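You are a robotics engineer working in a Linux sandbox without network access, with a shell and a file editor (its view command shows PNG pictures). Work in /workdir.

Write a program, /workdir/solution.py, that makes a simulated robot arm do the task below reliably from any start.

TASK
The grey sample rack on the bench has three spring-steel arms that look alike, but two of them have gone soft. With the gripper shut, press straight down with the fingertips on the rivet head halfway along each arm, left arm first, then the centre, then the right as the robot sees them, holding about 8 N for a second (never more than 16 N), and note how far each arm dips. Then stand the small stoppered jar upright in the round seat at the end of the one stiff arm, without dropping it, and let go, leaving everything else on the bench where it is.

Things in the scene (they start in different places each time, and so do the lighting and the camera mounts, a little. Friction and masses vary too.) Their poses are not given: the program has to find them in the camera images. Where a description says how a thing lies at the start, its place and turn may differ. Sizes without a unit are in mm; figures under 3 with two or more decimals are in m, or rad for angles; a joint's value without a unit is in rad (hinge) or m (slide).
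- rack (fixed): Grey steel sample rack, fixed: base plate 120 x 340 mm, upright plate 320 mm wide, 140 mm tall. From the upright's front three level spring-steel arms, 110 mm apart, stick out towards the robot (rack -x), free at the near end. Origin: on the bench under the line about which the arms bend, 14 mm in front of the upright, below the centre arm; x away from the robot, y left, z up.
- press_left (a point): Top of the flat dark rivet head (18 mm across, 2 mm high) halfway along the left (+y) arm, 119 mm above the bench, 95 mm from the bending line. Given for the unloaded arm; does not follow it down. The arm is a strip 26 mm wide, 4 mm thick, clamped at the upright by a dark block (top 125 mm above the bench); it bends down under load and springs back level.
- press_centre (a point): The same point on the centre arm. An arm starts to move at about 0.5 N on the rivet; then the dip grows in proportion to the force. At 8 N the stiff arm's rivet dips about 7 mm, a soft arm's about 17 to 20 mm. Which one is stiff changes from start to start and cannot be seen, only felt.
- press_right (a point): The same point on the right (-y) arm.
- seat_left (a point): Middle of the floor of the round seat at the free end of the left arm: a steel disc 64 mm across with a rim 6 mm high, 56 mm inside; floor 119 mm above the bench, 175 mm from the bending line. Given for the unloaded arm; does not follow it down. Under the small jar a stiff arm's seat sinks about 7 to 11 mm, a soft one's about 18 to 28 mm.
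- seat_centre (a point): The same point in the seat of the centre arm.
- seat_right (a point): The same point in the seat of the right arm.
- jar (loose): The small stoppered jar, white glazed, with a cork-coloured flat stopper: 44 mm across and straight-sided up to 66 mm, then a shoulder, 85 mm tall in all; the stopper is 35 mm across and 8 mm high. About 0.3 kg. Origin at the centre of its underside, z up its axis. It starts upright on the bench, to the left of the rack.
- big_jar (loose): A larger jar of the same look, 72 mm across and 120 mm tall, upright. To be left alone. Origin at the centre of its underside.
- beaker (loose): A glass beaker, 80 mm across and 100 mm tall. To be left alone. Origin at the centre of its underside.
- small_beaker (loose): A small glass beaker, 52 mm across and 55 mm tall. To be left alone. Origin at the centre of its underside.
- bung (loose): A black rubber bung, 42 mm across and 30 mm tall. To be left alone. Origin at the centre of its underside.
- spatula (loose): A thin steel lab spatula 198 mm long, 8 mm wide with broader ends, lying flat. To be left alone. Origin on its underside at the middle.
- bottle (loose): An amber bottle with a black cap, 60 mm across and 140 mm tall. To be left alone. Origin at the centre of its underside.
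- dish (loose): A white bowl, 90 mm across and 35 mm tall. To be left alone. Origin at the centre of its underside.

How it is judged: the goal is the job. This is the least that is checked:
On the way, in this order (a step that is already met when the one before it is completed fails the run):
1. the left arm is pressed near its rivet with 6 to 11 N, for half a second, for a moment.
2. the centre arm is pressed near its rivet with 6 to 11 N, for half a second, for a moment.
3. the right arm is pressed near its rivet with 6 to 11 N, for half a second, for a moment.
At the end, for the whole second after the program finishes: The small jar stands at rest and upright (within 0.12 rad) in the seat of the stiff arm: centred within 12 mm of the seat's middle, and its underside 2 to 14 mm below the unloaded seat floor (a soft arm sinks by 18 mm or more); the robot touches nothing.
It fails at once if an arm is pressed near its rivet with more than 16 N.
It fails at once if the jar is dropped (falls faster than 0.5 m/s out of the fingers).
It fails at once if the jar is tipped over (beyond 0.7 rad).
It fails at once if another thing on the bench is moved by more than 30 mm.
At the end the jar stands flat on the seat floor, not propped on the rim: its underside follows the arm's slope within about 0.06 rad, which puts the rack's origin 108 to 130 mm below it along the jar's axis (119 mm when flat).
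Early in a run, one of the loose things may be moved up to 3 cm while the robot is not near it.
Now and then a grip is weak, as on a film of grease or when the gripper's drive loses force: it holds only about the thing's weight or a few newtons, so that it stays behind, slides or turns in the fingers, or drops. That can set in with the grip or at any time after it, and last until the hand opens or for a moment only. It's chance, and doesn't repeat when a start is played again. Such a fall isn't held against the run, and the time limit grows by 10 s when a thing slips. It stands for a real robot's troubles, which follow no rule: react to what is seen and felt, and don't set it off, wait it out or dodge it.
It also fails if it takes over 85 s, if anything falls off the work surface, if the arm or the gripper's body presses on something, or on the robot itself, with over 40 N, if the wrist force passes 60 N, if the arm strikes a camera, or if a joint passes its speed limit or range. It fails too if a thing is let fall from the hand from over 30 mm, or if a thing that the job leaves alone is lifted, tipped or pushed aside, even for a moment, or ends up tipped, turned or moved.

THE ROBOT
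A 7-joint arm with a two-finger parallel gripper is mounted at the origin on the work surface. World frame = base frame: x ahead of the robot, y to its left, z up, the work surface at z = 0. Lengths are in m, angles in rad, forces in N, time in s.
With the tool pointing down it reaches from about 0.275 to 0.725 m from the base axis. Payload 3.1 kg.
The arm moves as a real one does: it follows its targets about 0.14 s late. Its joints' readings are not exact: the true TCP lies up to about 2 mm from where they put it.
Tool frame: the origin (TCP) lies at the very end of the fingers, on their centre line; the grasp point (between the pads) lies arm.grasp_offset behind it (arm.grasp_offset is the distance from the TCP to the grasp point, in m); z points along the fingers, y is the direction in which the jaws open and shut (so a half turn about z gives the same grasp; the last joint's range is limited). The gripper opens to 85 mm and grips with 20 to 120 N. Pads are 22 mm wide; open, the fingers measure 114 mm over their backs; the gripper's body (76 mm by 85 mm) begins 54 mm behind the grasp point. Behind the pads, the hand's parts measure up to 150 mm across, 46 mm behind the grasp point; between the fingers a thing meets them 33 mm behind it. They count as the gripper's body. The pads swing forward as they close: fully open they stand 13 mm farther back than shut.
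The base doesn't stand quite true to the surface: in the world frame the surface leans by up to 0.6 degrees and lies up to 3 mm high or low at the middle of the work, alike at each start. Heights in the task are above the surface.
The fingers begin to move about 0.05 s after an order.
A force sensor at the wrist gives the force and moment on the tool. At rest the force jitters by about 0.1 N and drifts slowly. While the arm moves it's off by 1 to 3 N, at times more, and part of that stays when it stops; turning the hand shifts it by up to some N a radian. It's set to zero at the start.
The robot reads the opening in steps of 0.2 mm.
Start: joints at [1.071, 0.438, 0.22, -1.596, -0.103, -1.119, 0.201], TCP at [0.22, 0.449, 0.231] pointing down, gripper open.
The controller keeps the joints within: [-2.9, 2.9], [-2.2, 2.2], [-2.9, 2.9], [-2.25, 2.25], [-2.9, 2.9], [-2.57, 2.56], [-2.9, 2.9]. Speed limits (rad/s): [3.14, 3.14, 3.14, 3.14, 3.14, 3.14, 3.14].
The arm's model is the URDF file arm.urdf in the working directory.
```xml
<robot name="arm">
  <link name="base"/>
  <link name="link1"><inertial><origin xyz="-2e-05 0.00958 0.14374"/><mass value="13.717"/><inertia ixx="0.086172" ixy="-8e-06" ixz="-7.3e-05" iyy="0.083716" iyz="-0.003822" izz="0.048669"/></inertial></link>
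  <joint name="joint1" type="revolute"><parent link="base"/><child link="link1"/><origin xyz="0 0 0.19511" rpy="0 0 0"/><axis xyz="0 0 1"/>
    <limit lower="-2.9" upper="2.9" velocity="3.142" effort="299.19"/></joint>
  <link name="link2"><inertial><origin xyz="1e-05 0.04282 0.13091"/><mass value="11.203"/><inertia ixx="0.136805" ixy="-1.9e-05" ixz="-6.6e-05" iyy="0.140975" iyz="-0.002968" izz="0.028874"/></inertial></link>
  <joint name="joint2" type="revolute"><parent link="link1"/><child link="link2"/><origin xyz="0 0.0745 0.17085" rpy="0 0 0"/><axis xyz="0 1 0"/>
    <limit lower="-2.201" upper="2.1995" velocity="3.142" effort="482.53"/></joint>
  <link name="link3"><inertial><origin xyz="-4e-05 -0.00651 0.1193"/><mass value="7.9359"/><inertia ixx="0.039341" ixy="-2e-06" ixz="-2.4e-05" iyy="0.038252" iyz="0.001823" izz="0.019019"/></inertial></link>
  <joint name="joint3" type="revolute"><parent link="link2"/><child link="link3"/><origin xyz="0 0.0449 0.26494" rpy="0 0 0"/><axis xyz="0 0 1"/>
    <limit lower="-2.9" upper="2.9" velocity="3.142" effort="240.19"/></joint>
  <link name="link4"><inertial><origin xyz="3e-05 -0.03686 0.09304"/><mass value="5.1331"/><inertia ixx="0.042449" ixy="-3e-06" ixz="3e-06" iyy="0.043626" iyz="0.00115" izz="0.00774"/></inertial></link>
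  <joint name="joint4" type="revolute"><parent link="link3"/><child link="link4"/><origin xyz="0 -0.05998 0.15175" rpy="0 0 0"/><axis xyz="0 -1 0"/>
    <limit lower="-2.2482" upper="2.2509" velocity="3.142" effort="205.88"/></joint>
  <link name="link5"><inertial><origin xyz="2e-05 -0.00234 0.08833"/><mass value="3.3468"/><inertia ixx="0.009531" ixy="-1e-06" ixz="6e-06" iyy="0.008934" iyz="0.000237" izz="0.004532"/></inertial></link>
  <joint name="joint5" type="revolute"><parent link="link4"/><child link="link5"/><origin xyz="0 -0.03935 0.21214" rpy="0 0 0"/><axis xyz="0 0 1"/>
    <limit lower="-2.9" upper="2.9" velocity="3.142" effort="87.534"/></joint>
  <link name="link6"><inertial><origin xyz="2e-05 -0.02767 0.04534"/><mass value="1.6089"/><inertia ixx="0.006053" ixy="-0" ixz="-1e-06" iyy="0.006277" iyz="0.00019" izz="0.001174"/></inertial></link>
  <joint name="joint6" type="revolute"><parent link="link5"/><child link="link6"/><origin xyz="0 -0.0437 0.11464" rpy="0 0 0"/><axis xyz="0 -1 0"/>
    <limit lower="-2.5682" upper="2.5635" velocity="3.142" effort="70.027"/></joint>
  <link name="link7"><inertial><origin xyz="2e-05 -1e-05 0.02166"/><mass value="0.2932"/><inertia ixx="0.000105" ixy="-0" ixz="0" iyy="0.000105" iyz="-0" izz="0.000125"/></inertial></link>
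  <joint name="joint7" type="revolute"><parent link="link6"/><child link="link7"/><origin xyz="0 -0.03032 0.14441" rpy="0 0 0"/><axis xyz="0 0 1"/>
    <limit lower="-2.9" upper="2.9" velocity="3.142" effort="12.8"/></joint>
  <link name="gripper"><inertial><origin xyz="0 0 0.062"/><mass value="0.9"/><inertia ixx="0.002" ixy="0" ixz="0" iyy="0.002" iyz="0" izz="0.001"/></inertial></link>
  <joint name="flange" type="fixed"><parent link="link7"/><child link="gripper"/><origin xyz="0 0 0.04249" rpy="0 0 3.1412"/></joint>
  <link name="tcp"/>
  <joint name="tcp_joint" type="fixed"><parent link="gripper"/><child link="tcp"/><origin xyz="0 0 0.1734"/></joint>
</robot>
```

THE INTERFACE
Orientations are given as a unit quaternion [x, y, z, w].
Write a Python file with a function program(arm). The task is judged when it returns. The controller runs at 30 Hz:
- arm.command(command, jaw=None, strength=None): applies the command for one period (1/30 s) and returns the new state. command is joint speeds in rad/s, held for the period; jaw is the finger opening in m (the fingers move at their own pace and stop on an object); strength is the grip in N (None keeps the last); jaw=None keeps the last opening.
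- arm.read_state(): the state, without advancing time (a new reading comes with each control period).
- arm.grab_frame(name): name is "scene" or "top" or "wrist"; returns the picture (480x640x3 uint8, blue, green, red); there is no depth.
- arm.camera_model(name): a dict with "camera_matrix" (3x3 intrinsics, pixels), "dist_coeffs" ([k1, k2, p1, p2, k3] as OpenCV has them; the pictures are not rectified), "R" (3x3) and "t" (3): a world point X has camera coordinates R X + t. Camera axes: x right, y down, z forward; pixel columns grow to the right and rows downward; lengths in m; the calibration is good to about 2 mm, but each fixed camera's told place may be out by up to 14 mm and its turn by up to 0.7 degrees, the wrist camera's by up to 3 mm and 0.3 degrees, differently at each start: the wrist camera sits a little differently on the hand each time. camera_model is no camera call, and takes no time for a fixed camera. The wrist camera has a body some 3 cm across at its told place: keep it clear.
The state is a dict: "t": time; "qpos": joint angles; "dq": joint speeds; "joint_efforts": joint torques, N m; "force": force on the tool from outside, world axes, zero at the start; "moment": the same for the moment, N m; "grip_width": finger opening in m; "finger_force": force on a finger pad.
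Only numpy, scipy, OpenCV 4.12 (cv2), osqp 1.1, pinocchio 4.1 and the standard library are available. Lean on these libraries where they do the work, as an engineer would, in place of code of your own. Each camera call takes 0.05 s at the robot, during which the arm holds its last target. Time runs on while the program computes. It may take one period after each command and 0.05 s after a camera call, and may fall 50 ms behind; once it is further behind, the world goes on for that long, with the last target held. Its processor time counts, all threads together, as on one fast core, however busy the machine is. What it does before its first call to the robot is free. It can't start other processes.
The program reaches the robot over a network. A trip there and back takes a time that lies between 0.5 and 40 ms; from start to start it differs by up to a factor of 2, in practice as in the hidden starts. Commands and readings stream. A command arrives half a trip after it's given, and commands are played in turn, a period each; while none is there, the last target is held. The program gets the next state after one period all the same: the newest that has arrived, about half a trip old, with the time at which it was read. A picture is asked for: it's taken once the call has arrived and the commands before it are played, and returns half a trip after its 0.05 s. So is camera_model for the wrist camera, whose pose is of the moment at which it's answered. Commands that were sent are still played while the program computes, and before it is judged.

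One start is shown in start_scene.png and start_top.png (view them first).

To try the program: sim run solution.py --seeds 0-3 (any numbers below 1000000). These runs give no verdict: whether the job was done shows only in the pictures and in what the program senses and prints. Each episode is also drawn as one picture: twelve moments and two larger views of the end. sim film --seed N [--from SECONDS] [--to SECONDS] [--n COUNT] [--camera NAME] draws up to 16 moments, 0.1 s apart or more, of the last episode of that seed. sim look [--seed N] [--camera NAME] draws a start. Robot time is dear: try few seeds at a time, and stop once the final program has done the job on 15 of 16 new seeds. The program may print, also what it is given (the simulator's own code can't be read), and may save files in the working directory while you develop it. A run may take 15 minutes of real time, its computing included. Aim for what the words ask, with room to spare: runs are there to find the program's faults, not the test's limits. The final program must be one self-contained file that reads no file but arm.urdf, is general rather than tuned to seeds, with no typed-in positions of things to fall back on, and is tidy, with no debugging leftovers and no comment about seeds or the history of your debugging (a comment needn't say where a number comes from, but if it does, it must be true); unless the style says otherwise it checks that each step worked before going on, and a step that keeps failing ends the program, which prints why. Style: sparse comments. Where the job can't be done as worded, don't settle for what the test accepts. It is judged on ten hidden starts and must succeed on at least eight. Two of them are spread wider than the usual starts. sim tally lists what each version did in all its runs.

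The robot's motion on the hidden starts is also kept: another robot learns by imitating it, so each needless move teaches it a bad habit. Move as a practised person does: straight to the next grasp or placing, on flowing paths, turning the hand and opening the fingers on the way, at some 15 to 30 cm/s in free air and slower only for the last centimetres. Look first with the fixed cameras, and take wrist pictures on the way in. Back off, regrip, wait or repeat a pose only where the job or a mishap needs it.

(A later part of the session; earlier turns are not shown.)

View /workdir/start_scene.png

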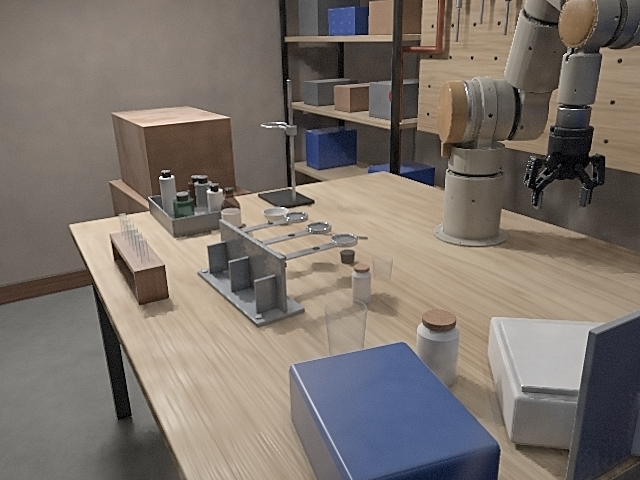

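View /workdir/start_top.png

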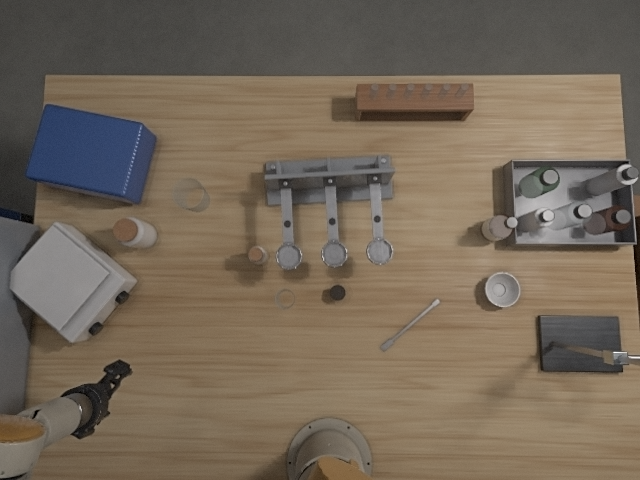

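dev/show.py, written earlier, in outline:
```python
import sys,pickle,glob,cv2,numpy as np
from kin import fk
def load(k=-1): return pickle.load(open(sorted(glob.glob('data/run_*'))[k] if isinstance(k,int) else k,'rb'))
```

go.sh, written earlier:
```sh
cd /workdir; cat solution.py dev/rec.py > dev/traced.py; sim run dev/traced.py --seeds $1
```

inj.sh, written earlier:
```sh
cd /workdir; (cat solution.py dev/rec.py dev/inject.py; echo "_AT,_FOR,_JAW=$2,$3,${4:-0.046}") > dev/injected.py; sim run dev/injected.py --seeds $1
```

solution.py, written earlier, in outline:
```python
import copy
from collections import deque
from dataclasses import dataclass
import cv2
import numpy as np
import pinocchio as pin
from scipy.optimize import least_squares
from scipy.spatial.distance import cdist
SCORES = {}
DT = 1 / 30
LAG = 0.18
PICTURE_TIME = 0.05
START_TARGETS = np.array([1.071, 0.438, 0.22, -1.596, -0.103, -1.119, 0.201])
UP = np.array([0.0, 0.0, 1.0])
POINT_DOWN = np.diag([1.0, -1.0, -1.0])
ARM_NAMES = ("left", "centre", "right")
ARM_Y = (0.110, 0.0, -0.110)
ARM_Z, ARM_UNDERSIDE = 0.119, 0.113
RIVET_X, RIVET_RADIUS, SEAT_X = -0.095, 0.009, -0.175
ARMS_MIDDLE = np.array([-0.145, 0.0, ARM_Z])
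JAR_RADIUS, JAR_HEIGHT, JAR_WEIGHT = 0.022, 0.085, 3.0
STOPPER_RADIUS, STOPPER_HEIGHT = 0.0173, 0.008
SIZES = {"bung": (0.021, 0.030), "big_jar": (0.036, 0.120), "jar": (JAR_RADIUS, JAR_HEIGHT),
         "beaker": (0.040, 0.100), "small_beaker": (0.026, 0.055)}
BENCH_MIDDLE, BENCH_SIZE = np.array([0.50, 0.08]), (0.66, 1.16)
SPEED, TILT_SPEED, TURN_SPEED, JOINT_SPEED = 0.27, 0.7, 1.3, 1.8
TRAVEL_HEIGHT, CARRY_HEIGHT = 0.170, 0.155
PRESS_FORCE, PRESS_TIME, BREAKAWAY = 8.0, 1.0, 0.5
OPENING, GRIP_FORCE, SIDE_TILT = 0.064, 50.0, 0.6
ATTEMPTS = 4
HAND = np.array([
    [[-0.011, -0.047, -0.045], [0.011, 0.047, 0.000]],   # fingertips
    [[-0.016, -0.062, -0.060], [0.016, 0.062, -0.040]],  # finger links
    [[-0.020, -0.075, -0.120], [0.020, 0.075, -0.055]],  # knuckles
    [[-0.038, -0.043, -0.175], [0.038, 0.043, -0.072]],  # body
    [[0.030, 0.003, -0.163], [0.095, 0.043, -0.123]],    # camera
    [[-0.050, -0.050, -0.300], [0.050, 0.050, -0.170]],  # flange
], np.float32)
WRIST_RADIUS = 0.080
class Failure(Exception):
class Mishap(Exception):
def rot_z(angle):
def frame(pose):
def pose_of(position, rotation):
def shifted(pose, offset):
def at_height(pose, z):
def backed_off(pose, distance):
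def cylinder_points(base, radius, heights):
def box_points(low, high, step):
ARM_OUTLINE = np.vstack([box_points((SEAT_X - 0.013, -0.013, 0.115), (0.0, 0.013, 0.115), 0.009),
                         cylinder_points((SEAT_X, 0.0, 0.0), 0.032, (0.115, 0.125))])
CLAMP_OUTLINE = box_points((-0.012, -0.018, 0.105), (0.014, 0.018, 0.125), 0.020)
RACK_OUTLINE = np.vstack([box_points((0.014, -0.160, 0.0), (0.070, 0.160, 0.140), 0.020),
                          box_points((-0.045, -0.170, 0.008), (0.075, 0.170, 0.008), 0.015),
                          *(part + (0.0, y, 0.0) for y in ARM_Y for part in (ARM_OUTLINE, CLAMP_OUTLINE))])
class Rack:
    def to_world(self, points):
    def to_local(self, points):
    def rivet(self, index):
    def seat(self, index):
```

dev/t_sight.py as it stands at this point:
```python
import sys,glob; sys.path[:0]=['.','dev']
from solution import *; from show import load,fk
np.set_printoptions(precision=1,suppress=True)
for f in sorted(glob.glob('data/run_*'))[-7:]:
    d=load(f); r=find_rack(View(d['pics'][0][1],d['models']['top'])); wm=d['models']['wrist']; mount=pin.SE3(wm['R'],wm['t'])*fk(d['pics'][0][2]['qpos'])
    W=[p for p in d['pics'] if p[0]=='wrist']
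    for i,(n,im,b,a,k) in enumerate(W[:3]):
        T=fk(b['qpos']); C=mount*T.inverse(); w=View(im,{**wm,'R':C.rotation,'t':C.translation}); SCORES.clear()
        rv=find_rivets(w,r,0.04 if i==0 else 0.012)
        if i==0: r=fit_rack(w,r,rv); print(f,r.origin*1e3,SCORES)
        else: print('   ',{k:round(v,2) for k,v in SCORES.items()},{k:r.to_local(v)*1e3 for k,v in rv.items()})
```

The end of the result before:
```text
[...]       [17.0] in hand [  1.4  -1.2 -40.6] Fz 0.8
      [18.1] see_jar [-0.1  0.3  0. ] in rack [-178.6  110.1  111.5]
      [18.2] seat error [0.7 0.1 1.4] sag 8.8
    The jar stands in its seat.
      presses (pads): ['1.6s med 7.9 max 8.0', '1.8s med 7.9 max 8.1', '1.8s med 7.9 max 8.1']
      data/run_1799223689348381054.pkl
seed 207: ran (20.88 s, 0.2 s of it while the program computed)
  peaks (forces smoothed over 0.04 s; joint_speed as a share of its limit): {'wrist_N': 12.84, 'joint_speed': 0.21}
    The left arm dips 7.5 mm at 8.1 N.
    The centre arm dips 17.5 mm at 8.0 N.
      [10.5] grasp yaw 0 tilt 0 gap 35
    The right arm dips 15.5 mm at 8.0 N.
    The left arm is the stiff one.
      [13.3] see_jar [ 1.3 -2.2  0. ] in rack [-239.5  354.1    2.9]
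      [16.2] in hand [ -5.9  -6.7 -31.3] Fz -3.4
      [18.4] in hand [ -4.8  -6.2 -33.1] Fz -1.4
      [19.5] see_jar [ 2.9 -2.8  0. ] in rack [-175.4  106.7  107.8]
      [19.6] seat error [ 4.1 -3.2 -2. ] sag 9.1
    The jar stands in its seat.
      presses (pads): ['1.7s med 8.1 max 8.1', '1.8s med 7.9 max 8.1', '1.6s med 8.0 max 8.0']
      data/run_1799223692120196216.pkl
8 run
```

```bash
cd /workdir; python dev/show.py data/run_1799223658935368921.pkl; cp m.png m0.png; python dev/show.py data/run_1799223692120196216.pkl; sed -i "s/for f in sorted(glob.glob('data\/run_\*'))\[-7:\]/for f in sys.argv[1:]/" dev/t_sight.py; python dev/t_sight.py data/run_1799223658935368921.pkl; python -c "
import sys; sys.path[:0]=['.','dev']
from solution import *; from show import load
d=load('data/run_1799223658935368921.pkl'); print(find_rack(View(d['pics'][0][1],d['models']['top'])),SCORES)"
```

View /workdir/m0.png

View /workdir/m.png

```text
data/run_1799223658935368921.pkl [698.6  16.5  -5.9] {'rivet0': 0.9610432982444763, 'rivet1': 0.9456552863121033}
Rack(origin=array([0.6937, 0.0344, 0.    ]), yaw=np.float64(-0.05881991826844801)) {'rivet0': 0.9377351999282837, 'rivet1': 0.9397091865539551, 'rivet2': 0.9405617117881775}
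```

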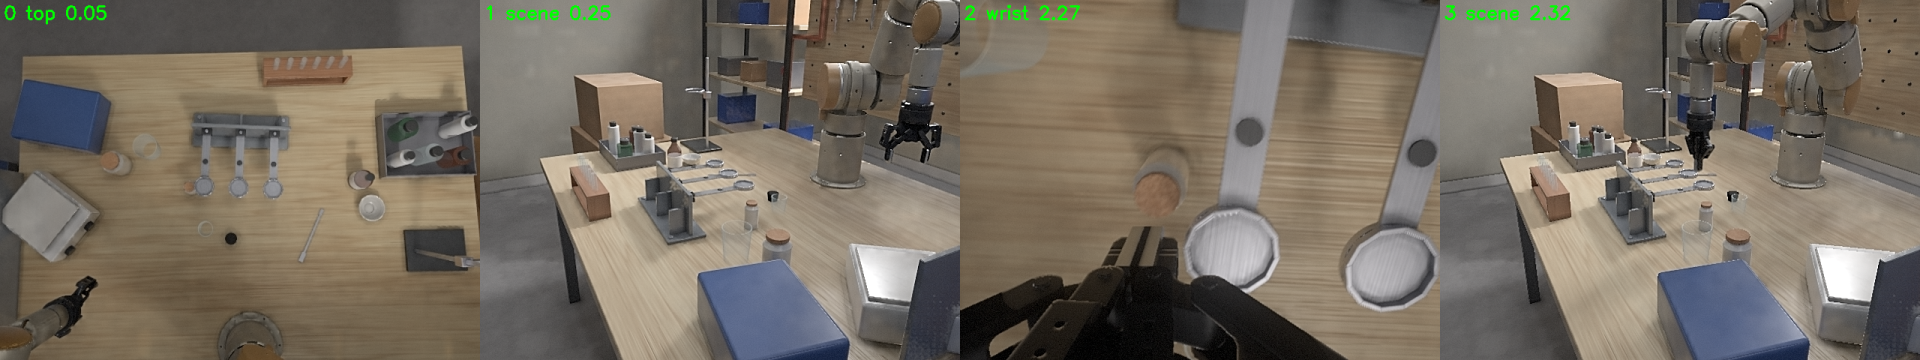

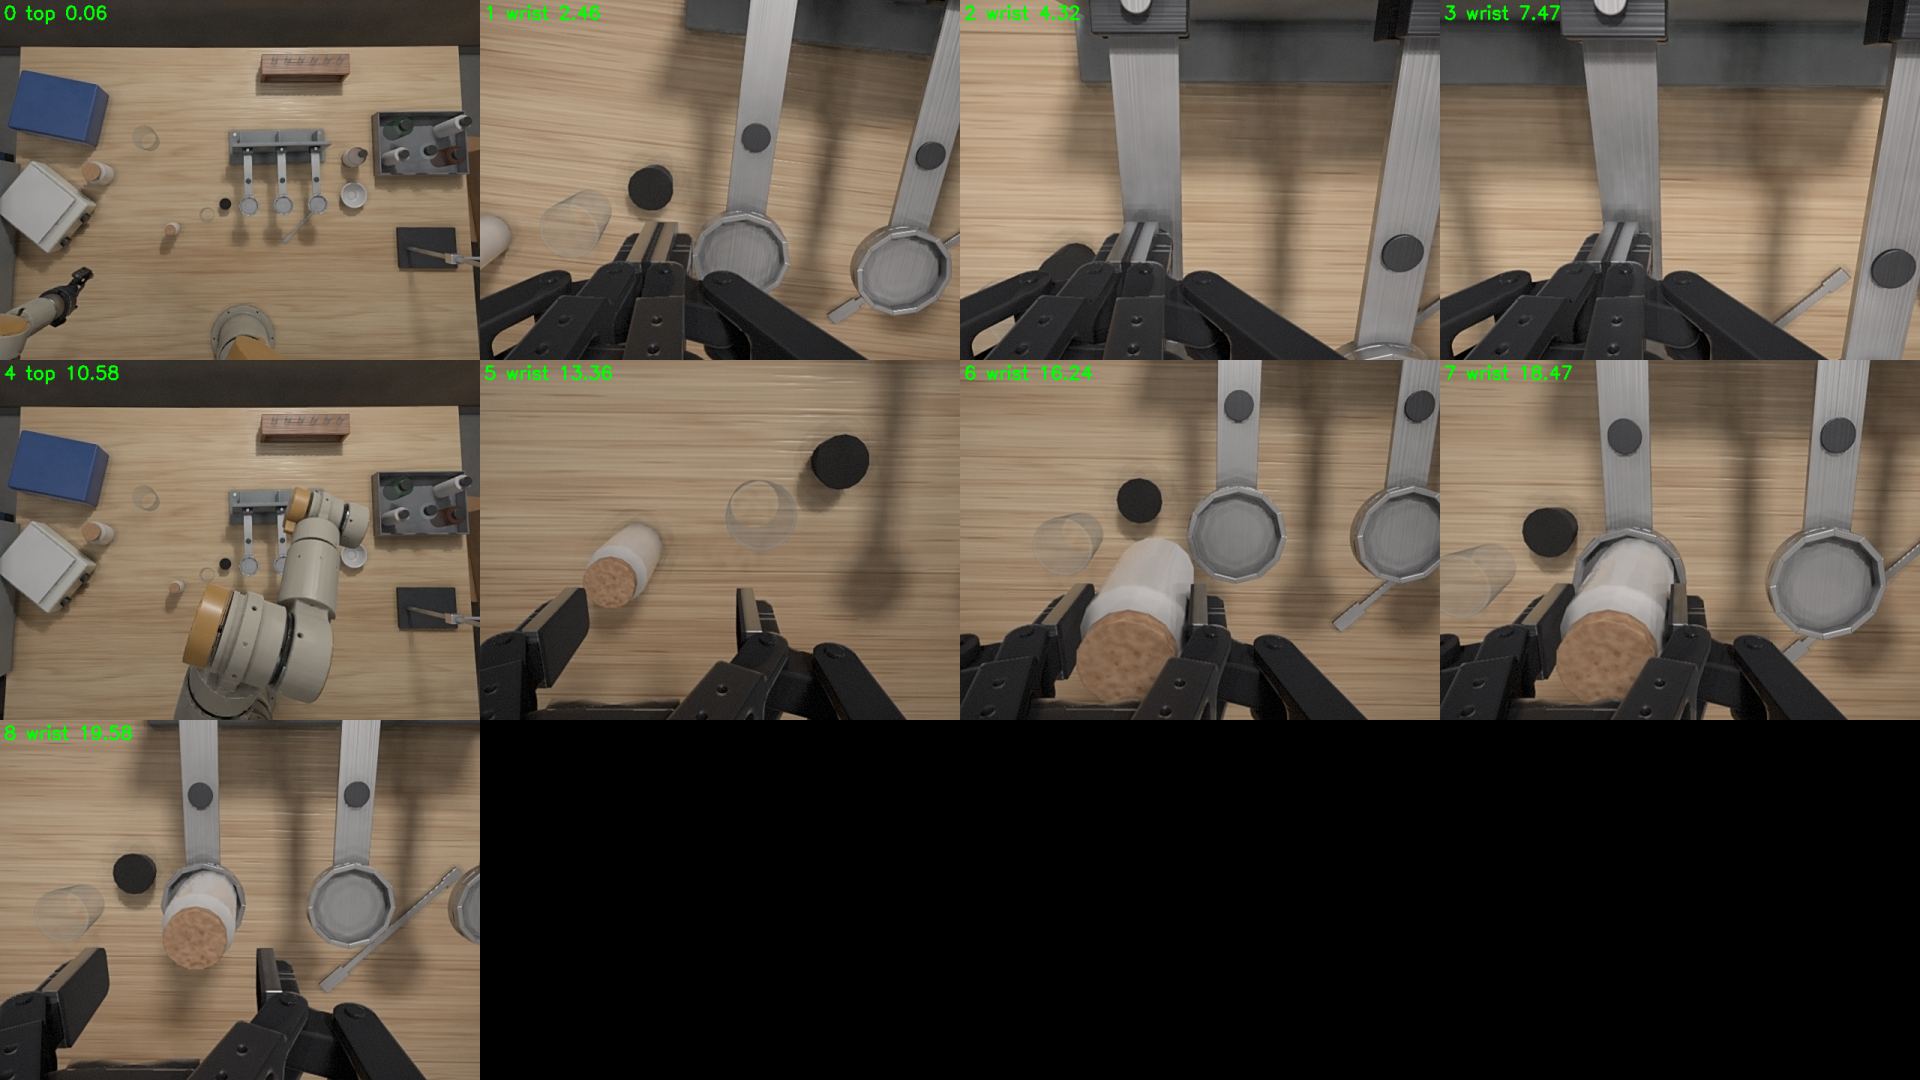

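```bash
cd /workdir && wc -l solution.py && cat solution.py | head -520
```

```bash
cd /workdir && sed -n '521,1200p' solution.py
```

```bash
cd /workdir && cat dev/rec.py; cat dev/t_press.py; cat dev/go.sh; cat dev/inj.sh; ls dev data | head -120
```

```text
1092 solution.py
"""Press the three arms of the sample rack, then stand the small jar in the stiff arm's seat."""
import copy
from collections import deque
from dataclasses import dataclass

import cv2
import numpy as np
import pinocchio as pin
from scipy.optimize import least_squares
from scipy.spatial.distance import cdist

cv2.setNumThreads(1)
SCORES = {}

DT = 1 / 30
LAG = 0.18
PICTURE_TIME = 0.05
START_TARGETS = np.array([1.071, 0.438, 0.22, -1.596, -0.103, -1.119, 0.201])
UP = np.array([0.0, 0.0, 1.0])
POINT_DOWN = np.diag([1.0, -1.0, -1.0])

ARM_NAMES = ("left", "centre", "right")
ARM_Y = (0.110, 0.0, -0.110)
ARM_Z, ARM_UNDERSIDE = 0.119, 0.113
RIVET_X, RIVET_RADIUS, SEAT_X = -0.095, 0.009, -0.175
ARMS_MIDDLE = np.array([-0.145, 0.0, ARM_Z])
JAR_RADIUS, JAR_HEIGHT, JAR_WEIGHT = 0.022, 0.085, 3.0
STOPPER_RADIUS, STOPPER_HEIGHT = 0.0173, 0.008
SIZES = {"bung": (0.021, 0.030), "big_jar": (0.036, 0.120), "jar": (JAR_RADIUS, JAR_HEIGHT),
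         "beaker": (0.040, 0.100), "small_beaker": (0.026, 0.055)}
BENCH_MIDDLE, BENCH_SIZE = np.array([0.50, 0.08]), (0.66, 1.16)

SPEED, TILT_SPEED, TURN_SPEED, JOINT_SPEED = 0.27, 0.7, 1.3, 1.8
TRAVEL_HEIGHT, CARRY_HEIGHT = 0.170, 0.155
PRESS_FORCE, PRESS_TIME, BREAKAWAY = 8.0, 1.0, 0.5
OPENING, GRIP_FORCE, SIDE_TILT = 0.064, 50.0, 0.6
ATTEMPTS = 4

# Boxes (low corner, high corner) around the opened hand, in the tool frame.
HAND = np.array([
    [[-0.011, -0.047, -0.045], [0.011, 0.047, 0.000]],   # fingertips
    [[-0.016, -0.062, -0.060], [0.016, 0.062, -0.040]],  # finger links
    [[-0.020, -0.075, -0.120], [0.020, 0.075, -0.055]],  # knuckles
    [[-0.038, -0.043, -0.175], [0.038, 0.043, -0.072]],  # body
    [[0.030, 0.003, -0.163], [0.095, 0.043, -0.123]],    # camera
    [[-0.050, -0.050, -0.300], [0.050, 0.050, -0.170]],  # flange
], np.float32)
WRIST_RADIUS = 0.080


class Failure(Exception):
    """The job cannot go on."""


class Mishap(Exception):
    """A step went wrong in a way that another try may mend."""


# ---------------------------------------------------------------- geometry

def rot_z(angle):
    return pin.rpy.rpyToMatrix(0.0, 0.0, float(angle))


def frame(pose):
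    """Tool frame of a pose (x, y, z, roll, tilt, yaw); zero angles point straight down."""
    return pin.SE3(pin.rpy.rpyToMatrix(np.array(pose[3:])) @ POINT_DOWN, np.array(pose[:3]))


def pose_of(position, rotation):
    return np.r_[position, pin.rpy.matrixToRpy(rotation @ POINT_DOWN)]


def shifted(pose, offset):
    return pose + np.r_[offset, 0, 0, 0]


def at_height(pose, z):
    return shifted(pose, (z - pose[2]) * UP)


def backed_off(pose, distance):
    return shifted(pose, -distance * frame(pose).rotation[:, 2])


def cylinder_points(base, radius, heights):
    angles = np.arange(0, 2 * np.pi, 0.008 / radius)
    return np.array([(radius * np.cos(a), radius * np.sin(a), z) for z in heights for a in angles]) + base


def box_points(low, high, step):
    axes = [np.linspace(a, b, int(np.ceil((b - a) / step)) + 1) for a, b in zip(low, high)]
    points = np.stack(np.meshgrid(*axes), -1).reshape(-1, 3)
    return points[(np.isclose(points, low) | np.isclose(points, high)).any(axis=1)]


ARM_OUTLINE = np.vstack([box_points((SEAT_X - 0.013, -0.013, 0.115), (0.0, 0.013, 0.115), 0.009),
                         cylinder_points((SEAT_X, 0.0, 0.0), 0.032, (0.115, 0.125))])
CLAMP_OUTLINE = box_points((-0.012, -0.018, 0.105), (0.014, 0.018, 0.125), 0.020)
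RACK_OUTLINE = np.vstack([box_points((0.014, -0.160, 0.0), (0.070, 0.160, 0.140), 0.020),
                          box_points((-0.045, -0.170, 0.008), (0.075, 0.170, 0.008), 0.015),
                          *(part + (0.0, y, 0.0) for y in ARM_Y for part in (ARM_OUTLINE, CLAMP_OUTLINE))])


@dataclass
class Rack:
    origin: np.ndarray
    yaw: float

    def to_world(self, points):
        return np.asarray(points) @ rot_z(self.yaw).T + self.origin

    def to_local(self, points):
        return (points - self.origin) @ rot_z(self.yaw)

    def rivet(self, index):
        return self.to_world((RIVET_X, ARM_Y[index], ARM_Z))

    def seat(self, index):
        return self.to_world((SEAT_X, ARM_Y[index], ARM_Z))

    def outline(self):
        return self.to_world(RACK_OUTLINE)


def outline(name, base):
    radius, height = SIZES[name]
    return cylinder_points(base, radius, np.arange(height, 0.0, -0.018))


def hand_clearance(poses, obstacles):
    gap = 1.0
    middle, half = HAND.mean(axis=1), np.ptp(HAND, axis=1) / 2
    for pose in poses:
        tool = frame(pose)
        local = np.float32((obstacles - tool.translation) @ tool.rotation).T
        beyond = np.abs(local - middle[..., None]) - half[..., None]
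        distance = np.sqrt((np.maximum(beyond, 0) ** 2).sum(axis=1)) + np.minimum(beyond.max(axis=1), 0)
        gap = min(gap, distance.min(initial=1.0))
    return gap


def jar_clearance(bases, obstacles):
    offset = obstacles - np.asarray(bases)[:, None]
    aside = np.hypot(offset[..., 0], offset[..., 1]) - JAR_RADIUS
    along = np.abs(offset[..., 2] - JAR_HEIGHT / 2) - JAR_HEIGHT / 2
    return np.maximum(aside, along).min(initial=1.0)


def near(points, place, distance):
    return points[np.linalg.norm(points[:, :2] - place[:2], axis=1) < distance]


# ------------------------------------------------------------------ vision

class View:
    """A picture with its camera. `red` is log(red / green): low on steel, middling on wood, high on cork."""

    LOG = np.log(np.arange(256, dtype=np.float32) + 8)

    def __init__(self, image, model):
        self.K, self.dist, self.R, self.t = (np.array(model[k]) for k in ("camera_matrix", "dist_coeffs", "R", "t"))
        self.eye = -self.R.T @ self.t
        self.blue, self.light, red = (cv2.LUT(channel, self.LOG) for channel in cv2.split(image))
        self.red = cv2.GaussianBlur(red - self.light, (0, 0), 0.9)

    def project(self, points):
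        points = np.ascontiguousarray(points).reshape(-1, 3)
        return cv2.projectPoints(points, cv2.Rodrigues(self.R)[0], self.t, self.K, self.dist)[0][:, 0]

    def rays(self, pixels):
        flat = cv2.undistortPoints(np.float64(pixels).reshape(-1, 1, 2), self.K, self.dist)[:, 0]
        return np.c_[flat, np.ones(len(flat))] @ self.R

    def on_level(self, pixels, z):
        rays = self.rays(pixels)
        return self.eye + rays * (z - self.eye[2]) / rays[:, 2:]

    def shows(self, point, margin):
        pixel = self.project(point)[0]
        room = np.min(np.r_[pixel, self.red.shape[::-1] - pixel])
        return room > margin * self.K[0, 0] / np.linalg.norm(point - self.eye)

    def mask(self, points, radius):
        mask = np.zeros(self.red.shape, np.uint8)
        columns, rows = np.clip(self.project(points), 0, np.subtract(mask.shape[::-1], 1)).round().astype(int).T
        mask[rows, columns] = 1
        return cv2.dilate(mask, cv2.getStructuringElement(cv2.MORPH_ELLIPSE, (2 * radius + 1,) * 2))

    def plan(self, channel, middle, size, step, yaw=0.0, outside=0.0):
        """Resample a channel on a level plane. Returns the map and a function from (row, column) to the world."""
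        axes = rot_z(yaw)[:, :2] * step
        shape = np.round(np.divide(size, 2 * step)).astype(int) * 2 + 1
        corner = middle - axes @ (shape - 1) / 2
        to_camera = np.column_stack([self.R @ axes[:, ::-1], self.R @ corner + self.t])
        maps = cv2.initUndistortRectifyMap(self.K, self.dist, np.linalg.inv(to_camera), np.eye(3),
                                           shape[::-1].tolist(), cv2.CV_32FC1)
        return cv2.remap(channel, *maps, cv2.INTER_LINEAR, borderValue=outside), lambda cell: corner + axes @ cell

    def redder_than_wood(self):
        return self.red - np.median(self.red[150:330:4, 120:520:4])


def grid(half_x, half_y, step):
    nx, ny = round(half_x / step), round(half_y / step)
    return np.mgrid[-nx:nx + 1, -ny:ny + 1] * step


def ring_mean(image, inner, outer, step):
    r = np.hypot(*grid(outer, outer, step))
    kernel = np.clip((outer - r) / step + 0.5, 0, 1) * np.clip((r - inner) / step + 1, 0, 1)
    return cv2.filter2D(image, -1, np.float32(kernel / kernel.sum()))


def peak(score):
    row, column = np.unravel_index(np.argmax(score[1:-1, 1:-1]), np.subtract(score.shape, 2))
    around = score[row:row + 3, column:column + 3]
    shift = [0.5 * (a - b) / min(a - 2 * m + b, -1e-9) for a, m, b in (around[:, 1], around[1])]
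    return float(around[1, 1]), np.array([row + 1, column + 1]) + np.clip(shift, -0.5, 0.5)


def match_arms(view, middle, size, yaws):
    """Match the outline of the steel arms against the wood. Returns the score and the rack."""
    step = 0.004
    red, to_world = view.plan(view.red, middle, size, step)
    cells = grid(0.09, 0.17, step)
    matches = []
    for yaw in yaws:
        x, y = np.tensordot(rot_z(-yaw)[:2, :2], cells, 1) + ARMS_MIDDLE[:2, None, None]
        aside = np.abs(y[..., None] - ARM_Y).min(axis=-1)
        steel = (aside < 0.013) & (x > SEAT_X) | (np.hypot(x - SEAT_X, aside) < 0.032)
        score, cell = peak(cv2.matchTemplate(red, -np.float32(steel), cv2.TM_CCOEFF_NORMED))
        matches.append((score, Rack(to_world(cell + np.array(x.shape) // 2) - rot_z(yaw) @ ARMS_MIDDLE, yaw)))
    return max(matches, key=lambda match: match[0])


def find_rack(view):
    score, rack = match_arms(view, np.r_[BENCH_MIDDLE, ARM_Z], BENCH_SIZE, np.radians(np.arange(-40, 41, 4)))
    rivets = find_rivets(view, rack, 0.015)
    return fit_rack(view, rack, rivets, fit_height=False) if score > 0.5 and len(rivets) > 1 else None


def find_rivets(view, rack, reach):
    """Places of the dark rivet heads seen within `reach` of where the rack puts them, by arm."""
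    step, found = 0.0008, {}
    cells = grid(0.0135, 0.011, step)
    pattern = np.float32(np.clip((np.hypot(*cells) - RIVET_RADIUS) / step + 0.5, 0, 1))
    for index in range(3):
        if not view.shows(rack.rivet(index), -reach / 2):
            continue
        patch, to_world = view.plan(view.light, rack.rivet(index), (2 * reach + 0.027, 2 * reach + 0.022), step, rack.yaw, np.nan)
        unseen = np.isnan(patch)
        patch[unseen] = np.nanmedian(patch)
        cut_off = cv2.matchTemplate(np.float32(unseen), np.ones_like(pattern), cv2.TM_CCORR) > 0.12 * pattern.size
        score, cell = peak(np.where(cut_off, 0, cv2.matchTemplate(patch, pattern, cv2.TM_CCOEFF_NORMED)))
        SCORES['rivet%d' % index] = score
        if score > 0.7:
            found[index] = to_world(cell + np.array(pattern.shape) // 2)
    return found


def fit_rack(view, rack, rivets, fit_height=True):
    """Move the rack onto the rivets seen. Two of them also give its turn and, by their spacing, its height."""
    seen, yaw = np.array(list(rivets.values())), rack.yaw
    local = np.array([(RIVET_X, ARM_Y[index], ARM_Z) for index in rivets])
    if len(seen) > 1:
        span = seen[0] - seen[-1]
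        yaw = np.arctan2(-span[0], span[1])
        if fit_height:
            seen = view.eye + (seen - view.eye) * np.linalg.norm(local[0] - local[-1]) / np.linalg.norm(span)
    return Rack(np.mean(seen - local @ rot_z(yaw).T, axis=0), yaw)


def disc_score(view, channel, radius, middle, size, step):
    """How far a disc on the level of `middle` stands out from its surroundings, for each place on that level."""
    level, to_world = view.plan(channel, middle, size, step)
    return ring_mean(level, -step, radius, step) - ring_mean(level, radius + 0.006, radius + 0.016, step), to_world


def circle_score(view, free, radius, middle, size, step):
    """How well the edges line up with a circle on the level of `middle`, for each place on that level."""
    level, to_world = view.plan(cv2.merge([view.light, view.blue, 3 * view.red]), middle, size, step)
    level = cv2.GaussianBlur(level, (0, 0), 0.6)
    gx, gy = cv2.Scharr(level, -1, 0, 1, scale=1 / 32), cv2.Scharr(level, -1, 1, 0, scale=1 / 32)
    xx, xy, yy = (cv2.transform(product, np.ones((1, 3))) for product in (gx * gx, gx * gy, gy * gy))
    weight = view.plan(np.float32(free), middle, size, step)[0] / (xx + yy + 0.02 ** 2)
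    x, y = np.float32(grid(radius + 2 * step, radius + 2 * step, step))
    ring, doubled = np.exp(-((np.hypot(x, y) - radius) / step) ** 2), 2 * np.arctan2(y, x)
    score = cv2.filter2D((xx - yy) * weight, -1, ring * np.cos(doubled)) + cv2.filter2D(2 * xy * weight, -1, ring * np.sin(doubled))
    return score / ring.sum(), to_world


def bulky_mask(view, rack):
    """Pixels of large things that are not wood-coloured."""
    redness = view.redder_than_wood()
    steel = np.min([redness[round(v), round(u)] for u, v in view.project([rack.seat(i) for i in range(3)])])
    return cv2.morphologyEx(np.uint8(redness < max(0.5 * steel, -0.055)), cv2.MORPH_OPEN, np.ones((31, 31), np.uint8))


def find_clutter(view, rack):
    """Points around the bulky things left of the rack, taken as upright walls."""
    contours = cv2.findContours(bulky_mask(view, rack), cv2.RETR_LIST, cv2.CHAIN_APPROX_NONE)[0]
    feet = view.on_level(np.vstack([contour[::4, 0] for contour in contours]), rack.origin[2])
    feet = feet[rack.to_local(feet)[:, 1] > 0.23]
    return np.vstack([feet + z * UP for z in (0.04, 0.07, 0.10, 0.13)])


def find_things(view, rack, before=None):
    """The undersides of the loose things in a top picture, and their scores, by name.

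    With `before`, each thing is only looked for near its old place.
    """
    step, things, scores = 0.003, {}, {}
    redness = view.redder_than_wood()
    black = np.uint8(view.light < np.median(view.light) - 1.0)
    fixed = view.mask(rack.outline(), 4) | cv2.dilate(bulky_mask(view, rack), np.ones((9, 9), np.uint8))
    free = 1 - (fixed | cv2.dilate(black, np.ones((9, 9), np.uint8)))
    redness -= cv2.blur(redness * free, (61, 61)) / (cv2.blur(np.float32(free), (61, 61)) + 1e-3)
    left_edge, right_edge = BENCH_MIDDLE[1] + BENCH_SIZE[1] / 2, rack.origin[1] - 0.08

    for name in before or SIZES:
        radius, height = SIZES[name]
        if before:
            base, size = before[name], (0.15, 0.15)
        else:
            base, size = np.array([BENCH_MIDDLE[0], (left_edge + right_edge) / 2, 0.0]), (BENCH_SIZE[0], left_edge - right_edge)
        top = base + height * UP
        if name == "bung":
            dark = np.clip(np.median(view.light) - view.light, 0.3, 1.0) * (1 - fixed) + 0.6 * fixed
            (score, to_world), needed = disc_score(view, np.float32(dark), radius, top, size, step), 0.3
        elif "jar" in name:
            rim, to_world = circle_score(view, free, 0.8 * radius, top, size, step)
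            cork, _ = disc_score(view, np.clip(redness, -0.02, 0.12) * free, 0.8 * radius, top, size, step)
            score, needed = rim * np.sqrt(np.clip(cork, 0, None) / 0.1), 0.25
        else:
            rim, to_world = circle_score(view, free, radius - 0.001, top, size, step)
            foot, _ = circle_score(view, free, 0.78 * radius, base, size, step)
            pale, _ = disc_score(view, np.clip(-redness, -0.03, 0.03) * free, radius, (base + top) / 2, size, step)
            score, needed = rim + 0.5 * foot + 20 * np.minimum(pale, 0.012), 0.65 if name == 'small_beaker' else 0.55
        scores[name], cell = peak(score)
        SCORES[name] = scores[name]
        if scores[name] > needed:
            things[name] = to_world(cell) - height * UP
            free &= 1 - view.mask(to_world(cell), round(radius * 420))
        # The small jar's stopper may show against the side of the big jar, so sides are masked only after it.
        if name != "big_jar":
            for found, place in things.items():
                free &= 1 - view.mask(outline(found, place), 4)
    return things, scores


def find_jar_under_arms(view, seen_rack, rack, big_jar):
    """The jar's underside from the scene camera, which sees beneath the arms; None if it is not there.

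    `seen_rack` is the rack as that camera places it; the result goes with `rack`.
    """
    step, size = 0.002, (0.30, 0.20)
    others = np.vstack([rack.outline(), *([] if big_jar is None else [outline("big_jar", big_jar)])])
    redness = view.redder_than_wood() * (1 - view.mask(seen_rack.to_world(rack.to_local(others)), 3))
    base = seen_rack.to_world((-0.14, ARM_Y[0], 0.0))
    cork, to_world = disc_score(view, np.clip(redness, 0, 0.12), STOPPER_RADIUS, base + 0.081 * UP, size, step)
    body = [disc_score(view, np.clip(-redness, -0.05, 0.05), 0.02, base + z * UP, size, step)[0] for z in (0.015, 0.04, 0.06)]
    score, cell = peak(np.sqrt(np.clip(cork, 0, None) * np.clip(np.mean(body, axis=0), 0, None)))
    SCORES['scene'] = score
    return rack.to_world(seen_rack.to_local(to_world(cell)) * (1, 1, 0)) if score > 0.022 else None


def fit_stopper(view, guess, axis, reach):
    """Middle of the top of the jar's stopper in a wrist picture, from its outline; None if it is not seen."""
    cork = np.clip(view.redder_than_wood() - 0.01, -0.01, 0.12)
    scores, to_world = disc_score(view, cork, STOPPER_RADIUS, guess - axis * STOPPER_HEIGHT / 2, (2 * reach + 0.04,) * 2, 0.0015)
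    score, cell = peak(scores)
    middle = to_world(cell)
    if score < 0.015 or not view.shows(middle, 0.005):
        return None

    centre = view.project(middle)[0]
    radii = np.arange(0.55, 1.5, 0.01) * STOPPER_RADIUS * view.K[0, 0] / (view.R @ middle + view.t)[2]
    angles = np.linspace(0, 2 * np.pi, 48, endpoint=False)
    directions = np.c_[np.cos(angles), np.sin(angles)]
    spokes = np.float32(centre + radii[:, None] * directions[:, None])
    profile = cv2.remap(view.red, spokes, None, cv2.INTER_LINEAR, borderMode=cv2.BORDER_REPLICATE)
    drop = -np.gradient(cv2.GaussianBlur(profile, (13, 1), 2.5), axis=1)
    # Colour blur draws the edge of the cork a little inward.
    rays = view.rays(centre + (radii[drop.argmax(axis=1), None] + 0.4) * directions)
    slant = rays / (rays @ axis)[:, None]
    side = (axis - slant) * STOPPER_HEIGHT

    def gaps(top):
        entry = view.eye - top + slant * ((top - view.eye) @ axis)
        share = np.clip(-(entry * side).sum(axis=1) / (side ** 2).sum(axis=1), 0, 1)
        return np.linalg.norm(entry + share[:, None] * side, axis=1) - STOPPER_RADIUS

    top = middle + axis * STOPPER_HEIGHT / 2
    for tolerance in (0.0012, 0.0004):
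        top = least_squares(gaps, top, loss="cauchy", f_scale=tolerance, x_scale=0.001, max_nfev=15, ftol=1e-4, gtol=None).x
    return top if np.mean(np.abs(gaps(top)) < 0.001) > 0.5 else None


# ------------------------------------------------------------------ motion

class Path:
    """A sum of smooth strokes. Overlapping strokes round the corners; later ones can amend the goal."""

    def __init__(self, pose):
        self.goal, self.strokes, self.now = pose, [], 0.0

    @property
    def end(self):
        return max([self.now] + [start + duration for start, duration, _, _ in self.strokes])

    def add(self, pose, start=None, speed=SPEED):
        change = pose - self.goal
        cruise = max(np.linalg.norm(change[:3]) / speed, np.linalg.norm(change[3:5]) / TILT_SPEED, abs(change[5]) / TURN_SPEED)
        ramp = min(0.4, 0.15 + cruise)
        start = self.now if start is None else max(start, self.now)
        self.strokes = self.strokes + [(start, max(cruise, ramp) + ramp, ramp, change)]
        self.goal = pose

    def then(self, pose, overlap, speed=SPEED):
        self.add(pose, self.end - overlap, speed)

    def blend(self, pose, is_clear, overlap, speed=SPEED, earliest=0.0):
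        """Add a stroke as early as `is_clear` allows for the poses on the way, and `overlap` before the end at the latest."""
        for start in np.arange(max(self.now, earliest), self.end - overlap, 0.1):
            trial = copy.copy(self)
            trial.add(pose, start, speed)
            if is_clear([trial.at(time) for time in np.arange(start + 0.2, self.end, 0.1)]):
                return self.add(pose, start, speed)
        return self.then(pose, overlap, speed)

    def at(self, time):
        pose = self.goal.copy()
        for start, duration, ramp, change in self.strokes:
            t = np.clip(time - start - np.array([0, duration - ramp]), 0, None)
            run = np.where(t < ramp, t / 2 - ramp / (2 * np.pi) * np.sin(np.pi * t / ramp), t - ramp / 2)
            pose -= change * (1 - (run[0] - run[1]) / (duration - ramp))
        return pose

    def advance(self, time):
        self.now += time
        self.strokes = [stroke for stroke in self.strokes if stroke[0] + stroke[1] > self.now]

    def brake(self, ramp=0.15):
        pose = self.at(self.now)
        velocity = (pose - self.at(self.now - 0.001)) / 0.001
        self.goal = pose + velocity * ramp / 2
        self.strokes = [(self.now - ramp, 2 * ramp, ramp, velocity * ramp)]


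class Robot:
    def __init__(self, arm):
        self.model = pin.buildModelFromUrdf("arm.urdf")
        self.data, self.tcp = self.model.createData(), self.model.getFrameId("tcp")
        self.arm, self.state = arm, arm.read_state()
        joints = np.array(self.state["qpos"])
        # The readings sit a little off the targets that the controller integrates from.
        self.targets = START_TARGETS if np.allclose(joints, START_TARGETS, atol=0.02) else joints
        start = self.forward(self.targets)
        self.path = Path(pose_of(start.translation, start.rotation))
        self.jaw, self.strength = None, GRIP_FORCE
        self.wrist_model = arm.camera_model("wrist")
        self.mount = pin.SE3(np.array(self.wrist_model["R"]), np.array(self.wrist_model["t"])) * self.forward(joints)

    def forward(self, joints):
        pin.framesForwardKinematics(self.model, self.data, np.array(joints))
        return self.data.oMf[self.tcp].copy()

    def inverse(self, joints, pose):
        """Joints for a nearby pose. The spare joint is used to bring the elbow up as the hand moves."""
        goal = frame(pose)
        for _ in range(3):
            tool = self.forward(joints)
            error = np.r_[goal.translation - tool.translation, pin.log3(goal.rotation @ tool.rotation.T)]
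            jacobian = pin.computeFrameJacobian(self.model, self.data, joints, self.tcp, pin.LOCAL_WORLD_ALIGNED)
            posture = -np.eye(7)[2] * joints[2] * min(0.7, 4.0 * np.linalg.norm(error))
            solved = np.linalg.solve(jacobian @ jacobian.T + 1e-4 * np.eye(6), error - jacobian @ posture)
            joints = joints + posture + jacobian.T @ solved
        return joints

    def within_limits(self, joints, margin):
        return np.all((joints > self.model.lowerPositionLimit + margin) & (joints < self.model.upperPositionLimit - margin))

    def can_reach(self, poses, obstacles):
        """Whether the arm can pass through the poses with its joints in range and its wrist clear."""
        joints, last = self.targets, self.path.goal
        for pose in poses:
            for between in np.linspace(last, pose, 16)[1:]:
                joints = self.inverse(joints, between)
                error = np.linalg.norm(self.forward(joints).translation - between[:3])
                if error > 0.001 or not self.within_limits(joints, 0.1) or abs(joints[5]) > 2.1:
                    return False
            links = self.data.oMi
            wrist = [links[6].translation, links[5].act(0.115 * UP), links[5].translation]
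            if cdist(wrist, obstacles).min() < WRIST_RADIUS or np.hypot(*wrist[0][:2]) < 0.25 or links[4].translation[2] < 0.3:
                return False
            last = pose
        return True

    @property
    def tool(self):
        return self.forward(self.state["qpos"])

    @property
    def force(self):
        return np.array(self.state["force"])

    def tick(self):
        """One control period along the path, which is slowed if a joint would turn too fast."""
        speeds = (self.inverse(self.targets, self.path.at(self.path.now + DT)) - self.targets) / DT
        pace = JOINT_SPEED / max(JOINT_SPEED, np.abs(speeds).max())
        speeds *= pace
        self.path.advance(max(pace, 0.1) * DT)
        self.targets = self.targets + speeds * DT
        if not self.within_limits(self.targets, 0.02):
            raise Failure("a joint would leave its range")
        self.state = self.arm.command(speeds, jaw=self.jaw, strength=self.strength)

    def run_until(self, done, timeout, watch=None):
        end = self.path.now + timeout - DT / 2
```

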